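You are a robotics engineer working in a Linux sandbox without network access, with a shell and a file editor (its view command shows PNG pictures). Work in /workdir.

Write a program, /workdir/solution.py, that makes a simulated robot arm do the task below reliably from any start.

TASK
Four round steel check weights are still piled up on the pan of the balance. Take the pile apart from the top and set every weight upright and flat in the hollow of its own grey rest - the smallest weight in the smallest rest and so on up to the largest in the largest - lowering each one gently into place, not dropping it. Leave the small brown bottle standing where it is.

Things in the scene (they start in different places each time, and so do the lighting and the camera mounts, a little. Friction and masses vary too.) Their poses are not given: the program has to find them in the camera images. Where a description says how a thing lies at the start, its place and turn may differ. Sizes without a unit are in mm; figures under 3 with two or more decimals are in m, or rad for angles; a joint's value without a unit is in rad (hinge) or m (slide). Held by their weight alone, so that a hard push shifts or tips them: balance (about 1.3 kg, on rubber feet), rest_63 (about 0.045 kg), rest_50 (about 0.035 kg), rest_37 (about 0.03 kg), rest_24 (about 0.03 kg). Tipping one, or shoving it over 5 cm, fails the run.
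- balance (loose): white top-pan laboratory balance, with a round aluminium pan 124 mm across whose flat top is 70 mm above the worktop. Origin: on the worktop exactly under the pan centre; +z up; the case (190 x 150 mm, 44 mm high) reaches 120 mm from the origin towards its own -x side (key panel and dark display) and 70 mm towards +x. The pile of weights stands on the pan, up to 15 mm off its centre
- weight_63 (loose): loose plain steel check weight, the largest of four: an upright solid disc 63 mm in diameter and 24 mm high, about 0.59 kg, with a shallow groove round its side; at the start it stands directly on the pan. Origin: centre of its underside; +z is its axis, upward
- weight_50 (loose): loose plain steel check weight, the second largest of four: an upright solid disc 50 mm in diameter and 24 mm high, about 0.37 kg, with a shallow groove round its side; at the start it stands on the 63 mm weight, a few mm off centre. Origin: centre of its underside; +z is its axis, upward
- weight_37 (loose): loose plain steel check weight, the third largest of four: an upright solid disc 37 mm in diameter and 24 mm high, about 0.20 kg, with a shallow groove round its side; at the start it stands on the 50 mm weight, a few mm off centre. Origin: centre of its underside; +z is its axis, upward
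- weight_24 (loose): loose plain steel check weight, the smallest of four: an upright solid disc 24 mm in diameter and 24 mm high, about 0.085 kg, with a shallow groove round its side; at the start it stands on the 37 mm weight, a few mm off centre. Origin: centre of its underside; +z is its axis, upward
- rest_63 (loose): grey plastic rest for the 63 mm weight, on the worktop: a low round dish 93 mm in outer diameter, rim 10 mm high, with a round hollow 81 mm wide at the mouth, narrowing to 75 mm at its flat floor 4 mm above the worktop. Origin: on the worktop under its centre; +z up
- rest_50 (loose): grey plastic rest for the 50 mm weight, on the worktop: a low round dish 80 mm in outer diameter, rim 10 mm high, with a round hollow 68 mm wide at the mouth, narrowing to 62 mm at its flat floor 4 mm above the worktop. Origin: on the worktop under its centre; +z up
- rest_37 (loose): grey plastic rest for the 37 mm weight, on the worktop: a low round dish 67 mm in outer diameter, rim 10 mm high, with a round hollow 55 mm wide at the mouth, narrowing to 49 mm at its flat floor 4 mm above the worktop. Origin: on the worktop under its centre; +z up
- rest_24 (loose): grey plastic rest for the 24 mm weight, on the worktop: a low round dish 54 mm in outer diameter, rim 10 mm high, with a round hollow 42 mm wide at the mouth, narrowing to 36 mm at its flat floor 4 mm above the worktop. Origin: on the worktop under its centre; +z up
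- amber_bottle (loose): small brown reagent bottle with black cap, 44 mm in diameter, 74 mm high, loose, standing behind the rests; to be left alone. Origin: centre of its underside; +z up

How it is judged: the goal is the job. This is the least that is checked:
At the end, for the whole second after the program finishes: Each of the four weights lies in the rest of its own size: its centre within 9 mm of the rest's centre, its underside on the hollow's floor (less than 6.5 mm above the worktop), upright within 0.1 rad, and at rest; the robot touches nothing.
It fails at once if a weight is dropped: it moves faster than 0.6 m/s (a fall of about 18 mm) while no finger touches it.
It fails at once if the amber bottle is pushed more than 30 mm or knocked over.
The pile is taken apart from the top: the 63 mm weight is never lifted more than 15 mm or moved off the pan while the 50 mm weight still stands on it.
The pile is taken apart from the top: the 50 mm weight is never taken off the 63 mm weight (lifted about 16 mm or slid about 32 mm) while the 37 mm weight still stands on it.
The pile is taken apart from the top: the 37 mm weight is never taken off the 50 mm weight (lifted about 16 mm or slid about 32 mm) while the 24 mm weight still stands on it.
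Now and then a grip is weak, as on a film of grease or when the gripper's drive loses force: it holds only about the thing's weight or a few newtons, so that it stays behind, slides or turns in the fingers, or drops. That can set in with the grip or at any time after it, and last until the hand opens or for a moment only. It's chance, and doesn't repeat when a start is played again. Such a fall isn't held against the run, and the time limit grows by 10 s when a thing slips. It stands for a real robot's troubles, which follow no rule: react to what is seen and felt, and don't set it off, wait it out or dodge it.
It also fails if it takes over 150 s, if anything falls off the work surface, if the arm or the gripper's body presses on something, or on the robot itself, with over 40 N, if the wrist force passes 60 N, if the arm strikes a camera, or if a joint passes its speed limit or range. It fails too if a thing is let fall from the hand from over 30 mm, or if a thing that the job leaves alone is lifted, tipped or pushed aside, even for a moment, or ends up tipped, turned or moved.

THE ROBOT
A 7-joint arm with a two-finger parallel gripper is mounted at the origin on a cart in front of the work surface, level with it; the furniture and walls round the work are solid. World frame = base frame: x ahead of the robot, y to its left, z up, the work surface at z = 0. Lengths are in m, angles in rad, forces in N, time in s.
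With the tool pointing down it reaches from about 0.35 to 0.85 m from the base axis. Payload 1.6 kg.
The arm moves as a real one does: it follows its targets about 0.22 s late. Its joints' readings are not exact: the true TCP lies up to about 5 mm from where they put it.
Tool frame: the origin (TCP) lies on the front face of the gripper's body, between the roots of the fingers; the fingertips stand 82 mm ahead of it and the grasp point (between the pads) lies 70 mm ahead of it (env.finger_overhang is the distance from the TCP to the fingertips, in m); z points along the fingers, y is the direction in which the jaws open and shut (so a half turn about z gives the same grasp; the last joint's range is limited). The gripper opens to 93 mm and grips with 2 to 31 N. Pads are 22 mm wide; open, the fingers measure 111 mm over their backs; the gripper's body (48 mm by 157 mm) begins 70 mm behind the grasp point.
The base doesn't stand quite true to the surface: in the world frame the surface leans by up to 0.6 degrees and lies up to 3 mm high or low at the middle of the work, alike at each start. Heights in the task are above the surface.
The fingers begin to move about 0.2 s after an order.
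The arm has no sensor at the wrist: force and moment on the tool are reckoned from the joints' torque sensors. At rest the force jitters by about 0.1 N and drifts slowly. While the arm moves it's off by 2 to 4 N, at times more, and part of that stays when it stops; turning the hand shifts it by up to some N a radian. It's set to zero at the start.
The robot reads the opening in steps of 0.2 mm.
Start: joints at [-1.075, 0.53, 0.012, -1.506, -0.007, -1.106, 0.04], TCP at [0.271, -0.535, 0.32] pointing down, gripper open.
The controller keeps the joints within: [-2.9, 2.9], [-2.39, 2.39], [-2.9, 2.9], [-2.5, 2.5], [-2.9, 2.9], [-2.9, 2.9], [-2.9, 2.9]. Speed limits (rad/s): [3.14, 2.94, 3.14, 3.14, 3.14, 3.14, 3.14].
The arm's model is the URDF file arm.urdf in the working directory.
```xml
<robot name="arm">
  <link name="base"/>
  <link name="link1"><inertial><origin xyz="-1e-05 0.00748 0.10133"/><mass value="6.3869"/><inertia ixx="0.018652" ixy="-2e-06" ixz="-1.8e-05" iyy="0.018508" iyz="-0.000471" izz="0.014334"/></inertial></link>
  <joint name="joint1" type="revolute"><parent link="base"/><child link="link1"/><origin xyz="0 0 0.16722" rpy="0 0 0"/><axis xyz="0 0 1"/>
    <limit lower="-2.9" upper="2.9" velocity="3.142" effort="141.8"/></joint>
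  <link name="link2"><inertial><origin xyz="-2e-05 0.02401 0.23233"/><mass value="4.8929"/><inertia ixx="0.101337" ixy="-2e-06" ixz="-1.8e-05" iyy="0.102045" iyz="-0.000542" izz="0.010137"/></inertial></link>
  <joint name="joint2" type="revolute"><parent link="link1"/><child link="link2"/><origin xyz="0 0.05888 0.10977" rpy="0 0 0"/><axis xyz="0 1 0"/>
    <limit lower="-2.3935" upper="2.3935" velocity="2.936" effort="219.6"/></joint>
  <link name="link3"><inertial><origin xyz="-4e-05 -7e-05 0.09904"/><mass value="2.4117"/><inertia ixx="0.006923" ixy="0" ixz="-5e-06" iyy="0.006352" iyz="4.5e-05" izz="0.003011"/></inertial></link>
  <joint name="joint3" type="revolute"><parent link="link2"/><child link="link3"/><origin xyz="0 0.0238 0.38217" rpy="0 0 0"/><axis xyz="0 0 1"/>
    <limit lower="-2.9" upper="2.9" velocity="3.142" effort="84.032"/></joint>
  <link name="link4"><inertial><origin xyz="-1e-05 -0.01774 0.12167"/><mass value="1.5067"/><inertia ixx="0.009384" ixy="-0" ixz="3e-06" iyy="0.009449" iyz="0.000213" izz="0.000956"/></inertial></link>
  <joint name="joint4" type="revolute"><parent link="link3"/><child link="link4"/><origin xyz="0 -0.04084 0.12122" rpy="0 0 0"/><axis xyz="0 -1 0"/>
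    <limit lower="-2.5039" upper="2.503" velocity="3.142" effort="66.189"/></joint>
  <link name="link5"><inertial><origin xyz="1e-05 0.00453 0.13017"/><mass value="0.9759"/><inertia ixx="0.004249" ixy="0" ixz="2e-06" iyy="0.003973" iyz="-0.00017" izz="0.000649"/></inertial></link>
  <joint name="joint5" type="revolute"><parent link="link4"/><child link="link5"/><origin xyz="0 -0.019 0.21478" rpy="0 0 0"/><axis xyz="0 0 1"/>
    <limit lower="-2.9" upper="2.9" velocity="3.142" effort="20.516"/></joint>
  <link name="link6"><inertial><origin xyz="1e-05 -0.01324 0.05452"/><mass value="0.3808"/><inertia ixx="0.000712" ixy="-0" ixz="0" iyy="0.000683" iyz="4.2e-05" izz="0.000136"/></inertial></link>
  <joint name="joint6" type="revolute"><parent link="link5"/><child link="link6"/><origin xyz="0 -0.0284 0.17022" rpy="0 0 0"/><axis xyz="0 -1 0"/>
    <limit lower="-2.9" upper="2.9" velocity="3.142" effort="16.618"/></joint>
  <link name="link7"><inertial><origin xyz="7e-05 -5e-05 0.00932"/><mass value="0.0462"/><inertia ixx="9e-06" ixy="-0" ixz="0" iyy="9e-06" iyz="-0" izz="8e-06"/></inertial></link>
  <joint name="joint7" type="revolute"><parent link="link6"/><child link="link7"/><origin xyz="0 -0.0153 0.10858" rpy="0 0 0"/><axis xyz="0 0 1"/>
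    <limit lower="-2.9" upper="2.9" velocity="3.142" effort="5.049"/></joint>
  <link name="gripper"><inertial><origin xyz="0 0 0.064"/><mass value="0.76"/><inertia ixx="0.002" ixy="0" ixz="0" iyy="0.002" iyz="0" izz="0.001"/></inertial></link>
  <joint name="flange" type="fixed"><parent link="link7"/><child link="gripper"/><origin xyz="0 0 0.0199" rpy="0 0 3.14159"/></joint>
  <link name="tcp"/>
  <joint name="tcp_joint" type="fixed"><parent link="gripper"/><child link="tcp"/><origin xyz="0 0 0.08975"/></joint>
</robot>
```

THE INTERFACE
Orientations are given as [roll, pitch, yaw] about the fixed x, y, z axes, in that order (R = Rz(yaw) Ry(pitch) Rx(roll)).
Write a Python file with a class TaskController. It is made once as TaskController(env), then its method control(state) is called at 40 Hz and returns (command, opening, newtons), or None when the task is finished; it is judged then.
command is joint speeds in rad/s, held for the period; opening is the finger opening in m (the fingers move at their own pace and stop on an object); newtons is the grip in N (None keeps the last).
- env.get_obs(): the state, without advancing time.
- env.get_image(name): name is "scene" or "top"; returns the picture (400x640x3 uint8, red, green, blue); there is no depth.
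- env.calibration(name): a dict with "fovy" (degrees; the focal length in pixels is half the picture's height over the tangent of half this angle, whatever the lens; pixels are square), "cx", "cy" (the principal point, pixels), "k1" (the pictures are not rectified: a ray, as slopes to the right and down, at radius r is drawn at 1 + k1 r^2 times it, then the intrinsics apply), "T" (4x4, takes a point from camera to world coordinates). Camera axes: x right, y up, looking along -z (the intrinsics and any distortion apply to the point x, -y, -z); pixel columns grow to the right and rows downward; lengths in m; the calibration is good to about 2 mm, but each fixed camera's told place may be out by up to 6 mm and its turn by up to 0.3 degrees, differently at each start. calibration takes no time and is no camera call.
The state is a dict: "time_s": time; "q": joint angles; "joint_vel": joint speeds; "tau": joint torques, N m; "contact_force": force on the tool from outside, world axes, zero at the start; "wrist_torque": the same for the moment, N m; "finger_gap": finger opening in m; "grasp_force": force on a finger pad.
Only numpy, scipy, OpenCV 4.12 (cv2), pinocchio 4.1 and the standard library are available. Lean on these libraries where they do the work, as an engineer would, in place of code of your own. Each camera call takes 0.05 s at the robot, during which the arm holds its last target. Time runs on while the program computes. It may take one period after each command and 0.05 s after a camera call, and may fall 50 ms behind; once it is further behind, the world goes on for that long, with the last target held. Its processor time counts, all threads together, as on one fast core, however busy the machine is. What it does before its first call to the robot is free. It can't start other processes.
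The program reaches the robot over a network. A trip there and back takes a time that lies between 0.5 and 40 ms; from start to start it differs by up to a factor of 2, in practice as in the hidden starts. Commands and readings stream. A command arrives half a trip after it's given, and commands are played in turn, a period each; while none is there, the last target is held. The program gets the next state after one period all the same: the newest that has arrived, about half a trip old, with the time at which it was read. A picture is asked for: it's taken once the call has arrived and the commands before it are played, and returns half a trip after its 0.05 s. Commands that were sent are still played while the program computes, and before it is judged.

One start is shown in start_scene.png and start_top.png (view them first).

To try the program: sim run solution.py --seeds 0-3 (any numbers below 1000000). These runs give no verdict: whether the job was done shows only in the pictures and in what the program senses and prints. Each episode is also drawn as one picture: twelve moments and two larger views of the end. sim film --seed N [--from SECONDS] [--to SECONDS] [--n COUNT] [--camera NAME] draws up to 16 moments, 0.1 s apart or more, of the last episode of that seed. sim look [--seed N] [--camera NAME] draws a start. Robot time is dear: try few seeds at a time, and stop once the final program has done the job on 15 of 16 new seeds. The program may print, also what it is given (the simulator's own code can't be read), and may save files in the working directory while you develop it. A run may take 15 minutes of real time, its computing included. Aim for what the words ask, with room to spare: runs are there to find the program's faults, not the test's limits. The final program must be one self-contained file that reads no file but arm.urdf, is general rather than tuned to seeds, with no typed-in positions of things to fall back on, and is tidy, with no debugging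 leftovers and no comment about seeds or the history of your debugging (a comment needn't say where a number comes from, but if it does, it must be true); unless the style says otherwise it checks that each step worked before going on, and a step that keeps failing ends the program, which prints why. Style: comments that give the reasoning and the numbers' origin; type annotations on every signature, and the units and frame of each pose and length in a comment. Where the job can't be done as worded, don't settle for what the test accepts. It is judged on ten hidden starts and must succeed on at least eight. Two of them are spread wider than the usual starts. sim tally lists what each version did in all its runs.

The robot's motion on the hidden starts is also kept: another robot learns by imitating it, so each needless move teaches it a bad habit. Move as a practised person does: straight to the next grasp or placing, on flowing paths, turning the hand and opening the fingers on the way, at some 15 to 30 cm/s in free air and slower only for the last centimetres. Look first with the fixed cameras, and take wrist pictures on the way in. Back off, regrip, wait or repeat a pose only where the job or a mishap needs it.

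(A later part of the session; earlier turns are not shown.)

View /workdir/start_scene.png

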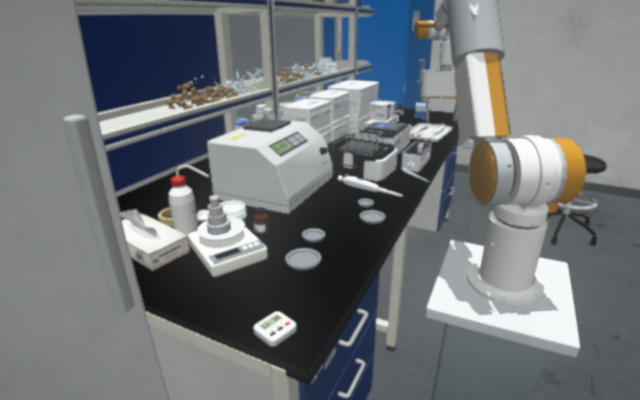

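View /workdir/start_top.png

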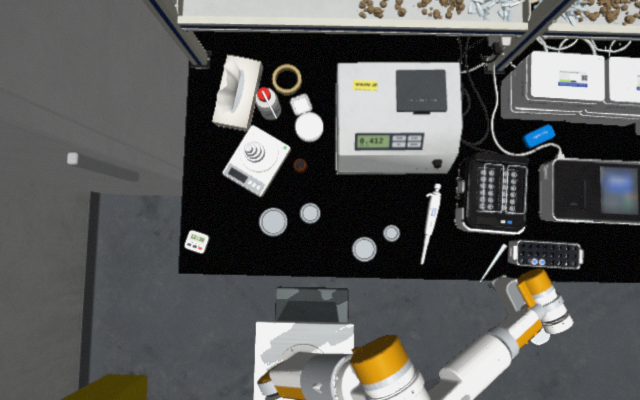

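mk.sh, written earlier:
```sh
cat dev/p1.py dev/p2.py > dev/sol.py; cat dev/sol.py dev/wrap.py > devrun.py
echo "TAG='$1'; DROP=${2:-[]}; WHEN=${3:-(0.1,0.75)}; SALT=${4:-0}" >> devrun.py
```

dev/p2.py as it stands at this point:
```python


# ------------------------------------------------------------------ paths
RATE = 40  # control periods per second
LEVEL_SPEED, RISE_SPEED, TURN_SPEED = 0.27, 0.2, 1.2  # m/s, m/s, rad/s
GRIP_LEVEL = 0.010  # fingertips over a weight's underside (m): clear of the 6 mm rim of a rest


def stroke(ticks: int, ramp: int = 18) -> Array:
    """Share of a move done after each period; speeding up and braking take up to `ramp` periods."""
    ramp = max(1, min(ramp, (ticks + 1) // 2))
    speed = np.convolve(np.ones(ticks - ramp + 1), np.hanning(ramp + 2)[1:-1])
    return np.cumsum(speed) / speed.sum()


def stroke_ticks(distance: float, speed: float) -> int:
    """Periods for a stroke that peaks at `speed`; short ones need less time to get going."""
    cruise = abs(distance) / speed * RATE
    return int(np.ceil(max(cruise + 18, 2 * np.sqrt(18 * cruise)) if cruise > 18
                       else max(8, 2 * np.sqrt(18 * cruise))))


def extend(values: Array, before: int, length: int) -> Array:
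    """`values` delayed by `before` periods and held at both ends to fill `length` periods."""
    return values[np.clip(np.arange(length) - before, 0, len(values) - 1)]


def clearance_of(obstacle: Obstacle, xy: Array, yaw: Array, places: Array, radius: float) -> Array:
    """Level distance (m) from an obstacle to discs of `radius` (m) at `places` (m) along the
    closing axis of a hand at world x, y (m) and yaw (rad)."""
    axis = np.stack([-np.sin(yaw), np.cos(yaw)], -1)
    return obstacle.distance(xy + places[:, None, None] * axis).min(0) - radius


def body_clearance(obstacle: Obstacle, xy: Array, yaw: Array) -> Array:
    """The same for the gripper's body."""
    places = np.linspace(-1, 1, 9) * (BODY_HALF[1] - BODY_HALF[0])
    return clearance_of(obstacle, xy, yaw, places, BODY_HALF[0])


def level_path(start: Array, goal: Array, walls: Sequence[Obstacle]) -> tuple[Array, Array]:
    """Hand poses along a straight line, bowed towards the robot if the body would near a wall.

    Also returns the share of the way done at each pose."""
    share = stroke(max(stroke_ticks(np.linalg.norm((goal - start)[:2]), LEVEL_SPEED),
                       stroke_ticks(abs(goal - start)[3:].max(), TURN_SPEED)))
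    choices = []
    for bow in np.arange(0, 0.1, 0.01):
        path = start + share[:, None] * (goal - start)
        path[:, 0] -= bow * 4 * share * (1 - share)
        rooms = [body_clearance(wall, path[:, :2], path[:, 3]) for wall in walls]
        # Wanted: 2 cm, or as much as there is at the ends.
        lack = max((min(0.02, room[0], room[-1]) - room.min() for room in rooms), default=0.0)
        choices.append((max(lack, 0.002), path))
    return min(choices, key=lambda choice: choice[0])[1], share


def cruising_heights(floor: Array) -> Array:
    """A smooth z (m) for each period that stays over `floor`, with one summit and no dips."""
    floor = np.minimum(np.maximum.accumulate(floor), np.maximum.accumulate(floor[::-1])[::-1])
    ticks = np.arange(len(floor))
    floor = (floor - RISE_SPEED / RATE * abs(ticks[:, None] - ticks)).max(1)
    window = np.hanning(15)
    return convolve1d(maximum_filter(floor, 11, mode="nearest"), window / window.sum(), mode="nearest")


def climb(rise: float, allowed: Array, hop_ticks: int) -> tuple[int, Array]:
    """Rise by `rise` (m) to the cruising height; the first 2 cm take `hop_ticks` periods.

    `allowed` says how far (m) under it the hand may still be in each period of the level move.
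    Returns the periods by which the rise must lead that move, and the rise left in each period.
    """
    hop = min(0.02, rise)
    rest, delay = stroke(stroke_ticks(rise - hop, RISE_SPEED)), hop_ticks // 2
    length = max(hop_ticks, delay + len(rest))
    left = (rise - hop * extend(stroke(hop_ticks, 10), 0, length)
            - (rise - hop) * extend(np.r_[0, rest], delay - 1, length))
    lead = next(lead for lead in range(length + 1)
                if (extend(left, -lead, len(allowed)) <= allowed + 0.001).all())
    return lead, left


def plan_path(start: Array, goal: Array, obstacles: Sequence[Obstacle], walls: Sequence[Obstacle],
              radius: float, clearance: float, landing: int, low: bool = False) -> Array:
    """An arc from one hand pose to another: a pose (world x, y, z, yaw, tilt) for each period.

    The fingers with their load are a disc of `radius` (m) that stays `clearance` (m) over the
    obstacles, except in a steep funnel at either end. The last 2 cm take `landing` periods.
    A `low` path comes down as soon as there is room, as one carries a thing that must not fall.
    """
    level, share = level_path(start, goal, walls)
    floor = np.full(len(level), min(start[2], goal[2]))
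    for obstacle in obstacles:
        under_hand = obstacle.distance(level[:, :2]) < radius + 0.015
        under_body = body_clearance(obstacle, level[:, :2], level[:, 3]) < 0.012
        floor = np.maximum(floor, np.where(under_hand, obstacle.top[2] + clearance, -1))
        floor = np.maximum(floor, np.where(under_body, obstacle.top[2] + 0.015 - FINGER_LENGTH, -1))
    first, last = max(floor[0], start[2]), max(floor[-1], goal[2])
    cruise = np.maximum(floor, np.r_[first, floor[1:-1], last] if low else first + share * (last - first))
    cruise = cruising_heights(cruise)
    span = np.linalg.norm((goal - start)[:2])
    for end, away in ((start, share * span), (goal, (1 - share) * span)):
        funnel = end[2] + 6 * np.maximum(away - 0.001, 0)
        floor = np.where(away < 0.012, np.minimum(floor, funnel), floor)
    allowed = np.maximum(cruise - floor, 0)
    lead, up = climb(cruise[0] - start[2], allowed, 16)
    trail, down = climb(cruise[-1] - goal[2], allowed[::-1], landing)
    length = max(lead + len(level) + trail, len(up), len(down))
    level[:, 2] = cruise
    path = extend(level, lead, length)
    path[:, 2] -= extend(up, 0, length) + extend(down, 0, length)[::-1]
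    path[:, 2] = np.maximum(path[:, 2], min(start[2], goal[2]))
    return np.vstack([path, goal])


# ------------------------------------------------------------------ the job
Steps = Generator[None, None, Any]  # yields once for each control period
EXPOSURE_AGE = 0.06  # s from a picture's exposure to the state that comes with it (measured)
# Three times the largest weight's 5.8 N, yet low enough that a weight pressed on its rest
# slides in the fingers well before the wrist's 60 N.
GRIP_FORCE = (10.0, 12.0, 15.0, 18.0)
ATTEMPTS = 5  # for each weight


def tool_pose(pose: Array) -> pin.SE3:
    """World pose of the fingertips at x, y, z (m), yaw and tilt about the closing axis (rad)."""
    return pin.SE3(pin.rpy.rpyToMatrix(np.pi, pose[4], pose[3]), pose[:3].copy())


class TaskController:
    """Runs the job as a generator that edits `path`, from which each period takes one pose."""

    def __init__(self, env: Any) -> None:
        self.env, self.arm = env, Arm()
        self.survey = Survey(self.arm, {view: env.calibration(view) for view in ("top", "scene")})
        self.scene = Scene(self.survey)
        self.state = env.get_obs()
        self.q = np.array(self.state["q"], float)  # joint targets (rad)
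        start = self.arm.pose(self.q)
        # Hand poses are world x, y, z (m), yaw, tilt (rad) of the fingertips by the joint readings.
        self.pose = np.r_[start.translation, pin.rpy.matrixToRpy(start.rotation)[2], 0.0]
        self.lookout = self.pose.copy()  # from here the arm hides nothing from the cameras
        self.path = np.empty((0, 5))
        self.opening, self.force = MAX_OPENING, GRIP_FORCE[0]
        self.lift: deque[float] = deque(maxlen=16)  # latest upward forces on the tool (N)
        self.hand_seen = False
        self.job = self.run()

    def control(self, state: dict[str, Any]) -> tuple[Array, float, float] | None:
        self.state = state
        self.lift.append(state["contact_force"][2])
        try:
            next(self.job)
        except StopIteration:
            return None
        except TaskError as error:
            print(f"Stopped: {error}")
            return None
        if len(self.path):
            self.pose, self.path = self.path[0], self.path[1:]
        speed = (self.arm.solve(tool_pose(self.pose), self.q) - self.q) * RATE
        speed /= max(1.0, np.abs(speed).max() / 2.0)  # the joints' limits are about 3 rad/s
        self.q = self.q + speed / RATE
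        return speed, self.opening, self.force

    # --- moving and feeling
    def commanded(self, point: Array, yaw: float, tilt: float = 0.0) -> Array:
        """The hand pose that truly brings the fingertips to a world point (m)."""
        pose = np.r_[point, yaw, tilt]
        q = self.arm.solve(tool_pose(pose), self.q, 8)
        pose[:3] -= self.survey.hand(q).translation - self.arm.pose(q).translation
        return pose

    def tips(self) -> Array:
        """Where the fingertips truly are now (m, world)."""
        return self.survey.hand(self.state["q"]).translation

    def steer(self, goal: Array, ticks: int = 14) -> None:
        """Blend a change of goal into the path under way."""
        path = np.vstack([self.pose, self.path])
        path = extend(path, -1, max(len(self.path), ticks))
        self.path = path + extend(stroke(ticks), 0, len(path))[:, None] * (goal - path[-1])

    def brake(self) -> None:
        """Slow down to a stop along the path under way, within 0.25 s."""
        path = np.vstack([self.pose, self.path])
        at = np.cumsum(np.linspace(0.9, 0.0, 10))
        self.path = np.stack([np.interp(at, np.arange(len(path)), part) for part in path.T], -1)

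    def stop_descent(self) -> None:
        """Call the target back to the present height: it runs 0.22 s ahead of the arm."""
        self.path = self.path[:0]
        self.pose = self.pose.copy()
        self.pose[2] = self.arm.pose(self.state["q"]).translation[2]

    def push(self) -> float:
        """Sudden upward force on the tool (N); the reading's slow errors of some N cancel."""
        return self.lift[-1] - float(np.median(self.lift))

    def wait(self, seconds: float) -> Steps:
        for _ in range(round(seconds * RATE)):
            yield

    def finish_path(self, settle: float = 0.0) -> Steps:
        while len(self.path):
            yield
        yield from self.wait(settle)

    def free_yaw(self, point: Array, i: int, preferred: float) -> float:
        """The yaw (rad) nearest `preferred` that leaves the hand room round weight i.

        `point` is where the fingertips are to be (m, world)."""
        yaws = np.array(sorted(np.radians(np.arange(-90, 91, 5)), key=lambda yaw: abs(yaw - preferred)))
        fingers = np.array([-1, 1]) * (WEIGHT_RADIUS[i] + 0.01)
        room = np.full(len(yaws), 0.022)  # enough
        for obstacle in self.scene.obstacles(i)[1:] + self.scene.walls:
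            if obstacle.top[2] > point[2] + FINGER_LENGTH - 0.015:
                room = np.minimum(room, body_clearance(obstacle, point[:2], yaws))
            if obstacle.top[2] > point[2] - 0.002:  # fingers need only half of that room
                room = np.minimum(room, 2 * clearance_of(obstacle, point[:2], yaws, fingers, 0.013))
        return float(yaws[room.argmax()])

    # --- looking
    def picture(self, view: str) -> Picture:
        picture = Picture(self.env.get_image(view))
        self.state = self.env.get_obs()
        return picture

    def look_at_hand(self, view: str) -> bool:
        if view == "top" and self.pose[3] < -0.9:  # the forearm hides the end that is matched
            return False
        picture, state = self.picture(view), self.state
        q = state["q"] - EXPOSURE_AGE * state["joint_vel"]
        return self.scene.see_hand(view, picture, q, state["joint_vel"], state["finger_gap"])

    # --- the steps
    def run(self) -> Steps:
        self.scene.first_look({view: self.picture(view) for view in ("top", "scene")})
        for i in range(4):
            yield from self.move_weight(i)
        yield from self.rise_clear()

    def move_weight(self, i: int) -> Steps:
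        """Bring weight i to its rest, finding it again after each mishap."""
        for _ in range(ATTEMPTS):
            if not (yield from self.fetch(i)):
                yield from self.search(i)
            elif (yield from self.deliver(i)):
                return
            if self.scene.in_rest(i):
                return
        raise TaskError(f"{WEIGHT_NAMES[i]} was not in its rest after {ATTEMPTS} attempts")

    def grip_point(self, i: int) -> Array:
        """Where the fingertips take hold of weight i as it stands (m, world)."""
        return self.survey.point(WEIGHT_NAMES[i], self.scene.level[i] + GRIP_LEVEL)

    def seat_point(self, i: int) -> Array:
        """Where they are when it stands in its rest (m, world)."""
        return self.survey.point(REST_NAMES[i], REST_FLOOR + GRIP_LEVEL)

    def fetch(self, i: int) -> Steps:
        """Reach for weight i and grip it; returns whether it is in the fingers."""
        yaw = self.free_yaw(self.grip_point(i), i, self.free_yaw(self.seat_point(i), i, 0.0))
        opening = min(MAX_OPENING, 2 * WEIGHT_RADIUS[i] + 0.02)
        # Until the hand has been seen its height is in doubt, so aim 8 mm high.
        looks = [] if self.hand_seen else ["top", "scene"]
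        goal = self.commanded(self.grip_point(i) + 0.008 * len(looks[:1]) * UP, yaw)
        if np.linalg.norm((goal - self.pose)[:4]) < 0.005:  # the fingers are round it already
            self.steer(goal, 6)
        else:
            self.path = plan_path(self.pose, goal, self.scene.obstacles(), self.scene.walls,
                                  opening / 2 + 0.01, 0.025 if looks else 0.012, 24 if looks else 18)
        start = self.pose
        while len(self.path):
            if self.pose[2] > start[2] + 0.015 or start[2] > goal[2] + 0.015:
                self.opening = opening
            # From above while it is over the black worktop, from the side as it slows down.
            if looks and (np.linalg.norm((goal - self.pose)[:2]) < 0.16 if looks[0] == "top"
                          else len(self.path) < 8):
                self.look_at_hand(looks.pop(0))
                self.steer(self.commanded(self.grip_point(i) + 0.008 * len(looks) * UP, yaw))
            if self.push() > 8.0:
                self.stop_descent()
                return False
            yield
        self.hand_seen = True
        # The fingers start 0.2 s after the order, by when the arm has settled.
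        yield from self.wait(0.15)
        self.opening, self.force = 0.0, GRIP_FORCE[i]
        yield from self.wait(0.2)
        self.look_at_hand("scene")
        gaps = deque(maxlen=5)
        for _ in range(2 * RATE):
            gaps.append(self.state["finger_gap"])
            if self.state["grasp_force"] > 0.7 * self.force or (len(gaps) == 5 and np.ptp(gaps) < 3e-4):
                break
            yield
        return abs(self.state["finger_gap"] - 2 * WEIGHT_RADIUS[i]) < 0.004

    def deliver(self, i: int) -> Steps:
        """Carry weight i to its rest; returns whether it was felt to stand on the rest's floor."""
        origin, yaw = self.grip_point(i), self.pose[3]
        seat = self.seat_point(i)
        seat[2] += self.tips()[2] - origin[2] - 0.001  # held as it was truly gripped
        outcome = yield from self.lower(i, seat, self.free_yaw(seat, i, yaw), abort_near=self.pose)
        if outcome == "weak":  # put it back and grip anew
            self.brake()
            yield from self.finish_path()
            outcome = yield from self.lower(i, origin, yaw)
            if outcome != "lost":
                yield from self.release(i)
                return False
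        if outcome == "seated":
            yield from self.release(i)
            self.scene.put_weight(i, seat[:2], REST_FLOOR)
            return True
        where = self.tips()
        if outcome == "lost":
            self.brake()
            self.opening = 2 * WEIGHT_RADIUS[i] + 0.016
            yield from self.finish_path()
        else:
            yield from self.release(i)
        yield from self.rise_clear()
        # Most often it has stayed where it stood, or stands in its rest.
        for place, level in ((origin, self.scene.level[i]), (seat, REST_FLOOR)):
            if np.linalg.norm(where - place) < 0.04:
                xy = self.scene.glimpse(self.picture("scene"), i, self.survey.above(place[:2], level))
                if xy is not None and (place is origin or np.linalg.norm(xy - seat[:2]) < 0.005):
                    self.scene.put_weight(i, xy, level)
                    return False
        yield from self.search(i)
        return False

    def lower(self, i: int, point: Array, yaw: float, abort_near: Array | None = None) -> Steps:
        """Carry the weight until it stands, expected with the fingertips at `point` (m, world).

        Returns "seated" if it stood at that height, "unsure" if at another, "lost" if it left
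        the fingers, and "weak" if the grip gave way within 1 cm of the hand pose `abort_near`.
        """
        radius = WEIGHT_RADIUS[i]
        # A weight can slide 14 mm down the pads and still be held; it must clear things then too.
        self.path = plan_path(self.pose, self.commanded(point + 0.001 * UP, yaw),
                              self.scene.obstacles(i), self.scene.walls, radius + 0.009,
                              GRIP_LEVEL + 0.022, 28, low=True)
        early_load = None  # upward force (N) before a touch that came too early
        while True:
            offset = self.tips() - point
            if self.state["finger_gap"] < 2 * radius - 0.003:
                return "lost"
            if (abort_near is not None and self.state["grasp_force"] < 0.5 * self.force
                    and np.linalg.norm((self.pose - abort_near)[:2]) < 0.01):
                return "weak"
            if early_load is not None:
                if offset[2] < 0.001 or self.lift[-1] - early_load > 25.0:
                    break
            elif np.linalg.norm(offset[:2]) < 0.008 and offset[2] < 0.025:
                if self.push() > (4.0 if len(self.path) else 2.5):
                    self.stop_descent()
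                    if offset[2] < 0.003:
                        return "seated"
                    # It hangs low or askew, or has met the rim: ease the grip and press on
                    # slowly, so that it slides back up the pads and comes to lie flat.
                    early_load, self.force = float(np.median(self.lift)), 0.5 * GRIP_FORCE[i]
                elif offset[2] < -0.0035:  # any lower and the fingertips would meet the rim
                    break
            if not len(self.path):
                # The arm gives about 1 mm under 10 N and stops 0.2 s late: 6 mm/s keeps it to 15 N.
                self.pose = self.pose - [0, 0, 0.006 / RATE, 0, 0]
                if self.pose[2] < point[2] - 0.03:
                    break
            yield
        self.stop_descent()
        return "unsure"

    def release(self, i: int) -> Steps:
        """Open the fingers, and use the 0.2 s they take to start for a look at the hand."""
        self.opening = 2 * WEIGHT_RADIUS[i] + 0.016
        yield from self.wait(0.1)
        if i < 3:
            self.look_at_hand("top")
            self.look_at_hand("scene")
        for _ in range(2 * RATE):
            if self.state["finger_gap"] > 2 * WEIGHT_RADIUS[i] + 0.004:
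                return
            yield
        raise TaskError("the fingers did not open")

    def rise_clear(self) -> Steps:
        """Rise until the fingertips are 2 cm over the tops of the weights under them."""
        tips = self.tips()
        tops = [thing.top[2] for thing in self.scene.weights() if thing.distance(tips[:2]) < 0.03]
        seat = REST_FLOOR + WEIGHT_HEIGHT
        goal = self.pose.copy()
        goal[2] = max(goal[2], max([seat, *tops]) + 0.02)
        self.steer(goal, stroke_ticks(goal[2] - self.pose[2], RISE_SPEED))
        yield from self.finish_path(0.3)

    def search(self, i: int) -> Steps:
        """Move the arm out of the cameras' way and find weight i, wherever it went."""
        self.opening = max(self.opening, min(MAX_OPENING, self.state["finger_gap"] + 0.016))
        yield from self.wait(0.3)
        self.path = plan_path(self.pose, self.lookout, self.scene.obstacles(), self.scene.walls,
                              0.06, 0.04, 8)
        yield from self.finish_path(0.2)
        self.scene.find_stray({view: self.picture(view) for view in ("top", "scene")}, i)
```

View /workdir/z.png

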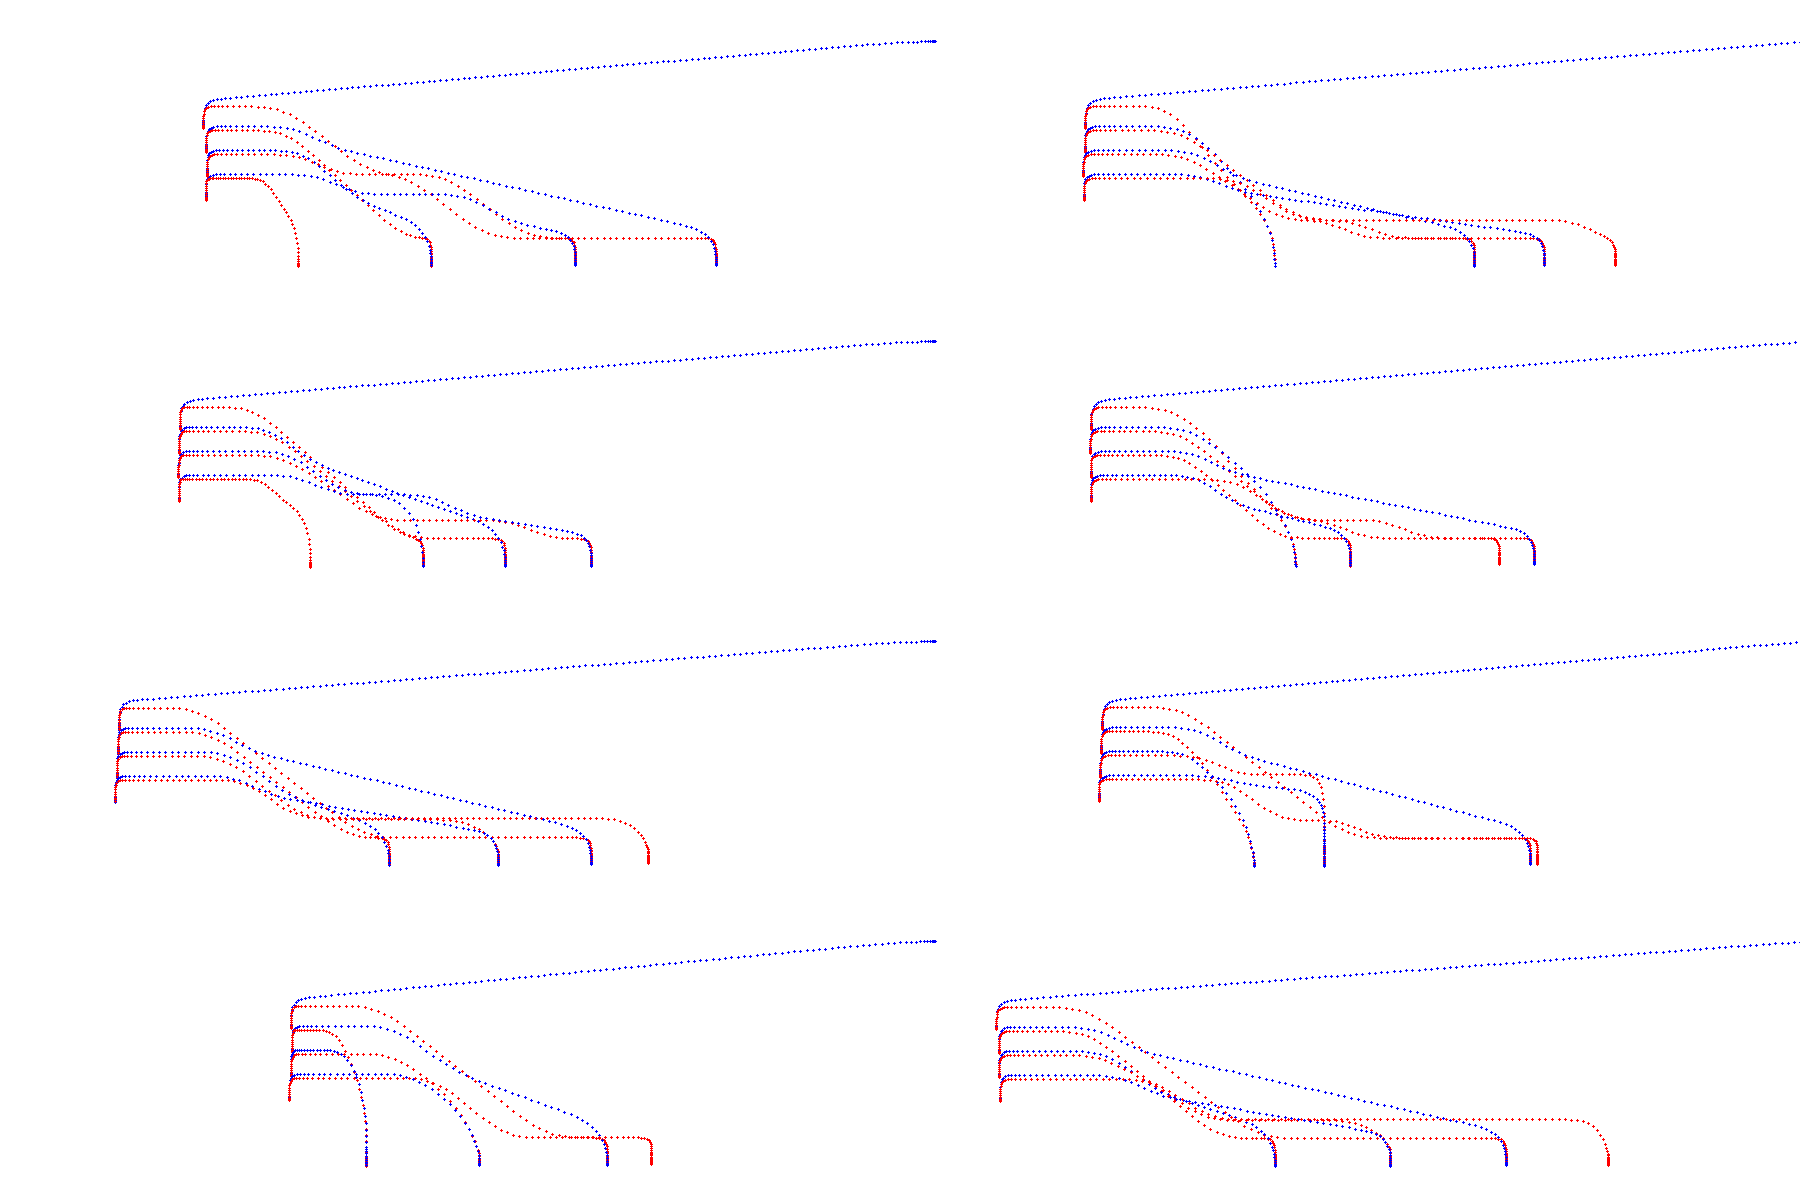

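```bash
cd /workdir; python3 - <<'E'
s=open('dev/p2.py').read()
s=s.replace("0.27, 0.2, 1.2","0.26, 0.16, 1.2")
s=s.replace('''    window = np.hanning(15)
    return convolve1d(maximum_filter(floor, 11, mode="nearest"), window / window.sum(), mode="nearest")
''','''    floor = maximum_filter(floor, 11, mode="nearest")
    floor[:8], floor[-8:] = floor[:8].max(), floor[-8:].max()  # begin and end level
    window = np.hanning(17)
    return convolve1d(floor, window / window.sum(), mode="nearest")


def taut(share: Array, floor: Array) -> Array:
    """The z (m) of a string pulled tight over `floor`, against the share of the way."""
    points = np.vstack([np.c_[share, floor], [0.5, -10.0]])
    corners = np.sort(ConvexHull(points).vertices)[:-1]
    return np.interp(share, share[corners], floor[corners])
''')
s=s.replace('''    first, last = max(floor[0], start[2]), max(floor[-1], goal[2])
    cruise = np.maximum(floor, np.r_[first, floor[1:-1], last] if low else first + share * (last - first))
    cruise = cruising_heights(cruise)
''','''    cruise = np.r_[max(floor[0], start[2]), floor[1:-1], max(floor[-1], goal[2])]
    cruise = cruising_heights(cruise if low else taut(share, cruise))
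''')
open('dev/p2.py','w').write(s)
s=open('dev/p1.py').read()
s=s.replace("maximum_filter\n","maximum_filter\nfrom scipy.spatial import ConvexHull\n",1)
open('dev/p1.py','w').write(s)
E
sh mk.sh a [0]; OMP_NUM_THREADS=1 python3 dev/t7.py | head -16; sim run devrun.py --seeds 5-6
```

View /workdir/z.png

```text
0 3 0.006 y0/0 T3.9/3.1 v0.31 a1.4 w27 | y0/0 T2.9/2.0 v0.30 a1.3 w25 | y0/0 T1.9/2.5 v0.30 a1.4 w23 | y0/0 T2.3/1.9 v0.29 a1.3 w22
1 3 0.006 y0/0 T3.8/1.7 v0.39 a1.6 w108 | y0/0 T1.6/2.5 v0.39 a1.7 w97 | y0/0 T2.4/2.9 v0.30 a1.3 w96 | y0/0 T2.7/3.0 v0.30 a1.3 w92
2 3 0.006 y0/0 T3.9/2.5 v0.30 a1.4 w96 | y0/0 T2.2/1.9 v0.30 a1.3 w50 | y0/0 T1.9/2.7 v0.32 a1.4 w42 | y0/0 T2.5/2.0 v0.28 a1.3 w43
3 3 0.006 y0/0 T3.8/1.8 v0.38 a1.6 w44 | y0/0 T1.6/2.9 v0.38 a1.6 w44 | y0/0 T2.7/2.2 v0.30 a1.3 w90 | y0/0 T2.0/2.6 v0.29 a1.3 w36
4 3 0.006 y0/0 T4.1/2.9 v0.30 a1.4 w97 | y0/0 T2.7/2.1 v0.30 a1.3 w48 | y0/0 T1.9/2.5 v0.30 a1.3 w48 | y0/0 T2.4/3.2 v0.29 a1.3 w77
5 3 0.006 y0/0 T3.8/2.7 v0.30 a1.4 w34 | y0/0 T2.5/1.7 v0.36 a1.6 w35 | y-35/-35 T1.6/2.4 v0.36 a1.4 w23 | y0/0 T2.1/2.9 v0.29 a1.3 w23
6 3 0.005 y0/0 T3.3/2.2 v0.30 a1.4 w127 | y0/0 T2.0/1.9 v0.34 a1.4 w42 | y0/0 T1.8/1.7 v0.35 a1.6 w42 | y0/0 T1.6/2.5 v0.34 a1.3 w84
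7 3 0.006 y0/0 T4.1/3.0 v0.30 a1.4 w45 | y0/0 T2.8/2.2 v0.30 a1.3 w46 | y0/0 T2.0/2.5 v0.30 a1.3 w105 | y0/0 T2.4/3.4 v0.30 a1.3 w49
8 3 0.006 y0/0 T3.6/2.4 v0.30 a1.4 w49 | y-30/-30 T2.2/1.7 v0.37 a1.6 w23 | y0/0 T1.6/2.7 v0.36 a1.5 w23 | y0/0 T2.5/1.9 v0.29 a1.3 w90
9 3 0.006 y0/0 T4.2/2.8 v0.30 a1.4 w114 | y0/0 T2.6/2.9 v0.29 a1.3 w34 | y0/0 T2.6/3.6 v0.30 a1.3 w34 | y0/0 T3.5/3.1 v0.29 a1.5 w124
10 3 0.006 y0/0 T4.1/3.2 v0.30 a1.4 w103 | y0/0 T3.1/2.8 v0.30 a1.3 w76 | y0/0 T2.6/2.5 v0.26 a1.3 w23 | y0/0 T2.3/2.4 v0.30 a1.3 w23
11 3 0.006 y0/0 T3.4/1.8 v0.39 a1.4 w51 | y0/0 T1.7/2.3 v0.38 a1.4 w51 | y0/0 T2.1/1.8 v0.30 a1.5 w62 | y0/0 T1.7/2.5 v0.30 a1.5 w46
12 3 0.006 y0/0 T4.0/1.7 v0.40 a1.6 w72 | y0/0 T1.7/2.9 v0.39 a1.6 w27 | y0/0 T2.7/2.4 v0.30 a1.3 w27 | y0/0 T2.1/3.0 v0.29 a1.3 w35
13 3 0.006 y0/0 T4.1/1.8 v0.38 a1.6 w103 | y0/0 T1.6/2.7 v0.38 a1.5 w102 | y-35/-35 T2.5/2.4 v0.26 a1.3 w26 | y0/0 T2.2/3.0 v0.30 a1.3 w26
14 3 0.006 y0/0 T4.1/3.3 v0.30 a1.4 w71 | y0/0 T3.1/1.9 v0.30 a1.5 w71 | y0/0 T1.8/2.8 v0.32 a1.3 w46 | y0/0 T2.6/2.3 v0.30 a1.3 w45
15 3 0.006 y0/0 T3.7/2.7 v0.30 a1.4 w149 | y0/0 T2.5/1.8 v0.34 a1.6 w133 | y0/0 T1.7/1.7 v0.35 a1.4 w133 | y0/0 T1.7/2.4 v0.29 a1.3 w113
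seed 5: ran (11.86 s, 0.2 s of it while the program computed)
  peaks (forces smoothed over 0.04 s; joint_speed as a share of its limit): {'wrist_N': 1.25, 'joint_speed': 0.16}
  printed:
    key a87514
    6.0 lower 0 lost [ 83.8 353.2 153.4] 0
    Stopped: stray
seed 6: ran (10.92 s, 0.18 s of it while the program computed)
  peaks (forces smoothed over 0.04 s; joint_speed as a share of its limit): {'wrist_N': 1.39, 'joint_speed': 0.18}
  printed:
    key a65277
    6.0 lower 0 lost [ 13.3 102.   82.1] 0
    Stopped: stray
seed 5 drawn, picture: /workdir/pics/film_28_5.png
seed 6 drawn, picture: /workdir/pics/film_28_6.png
2 run
```

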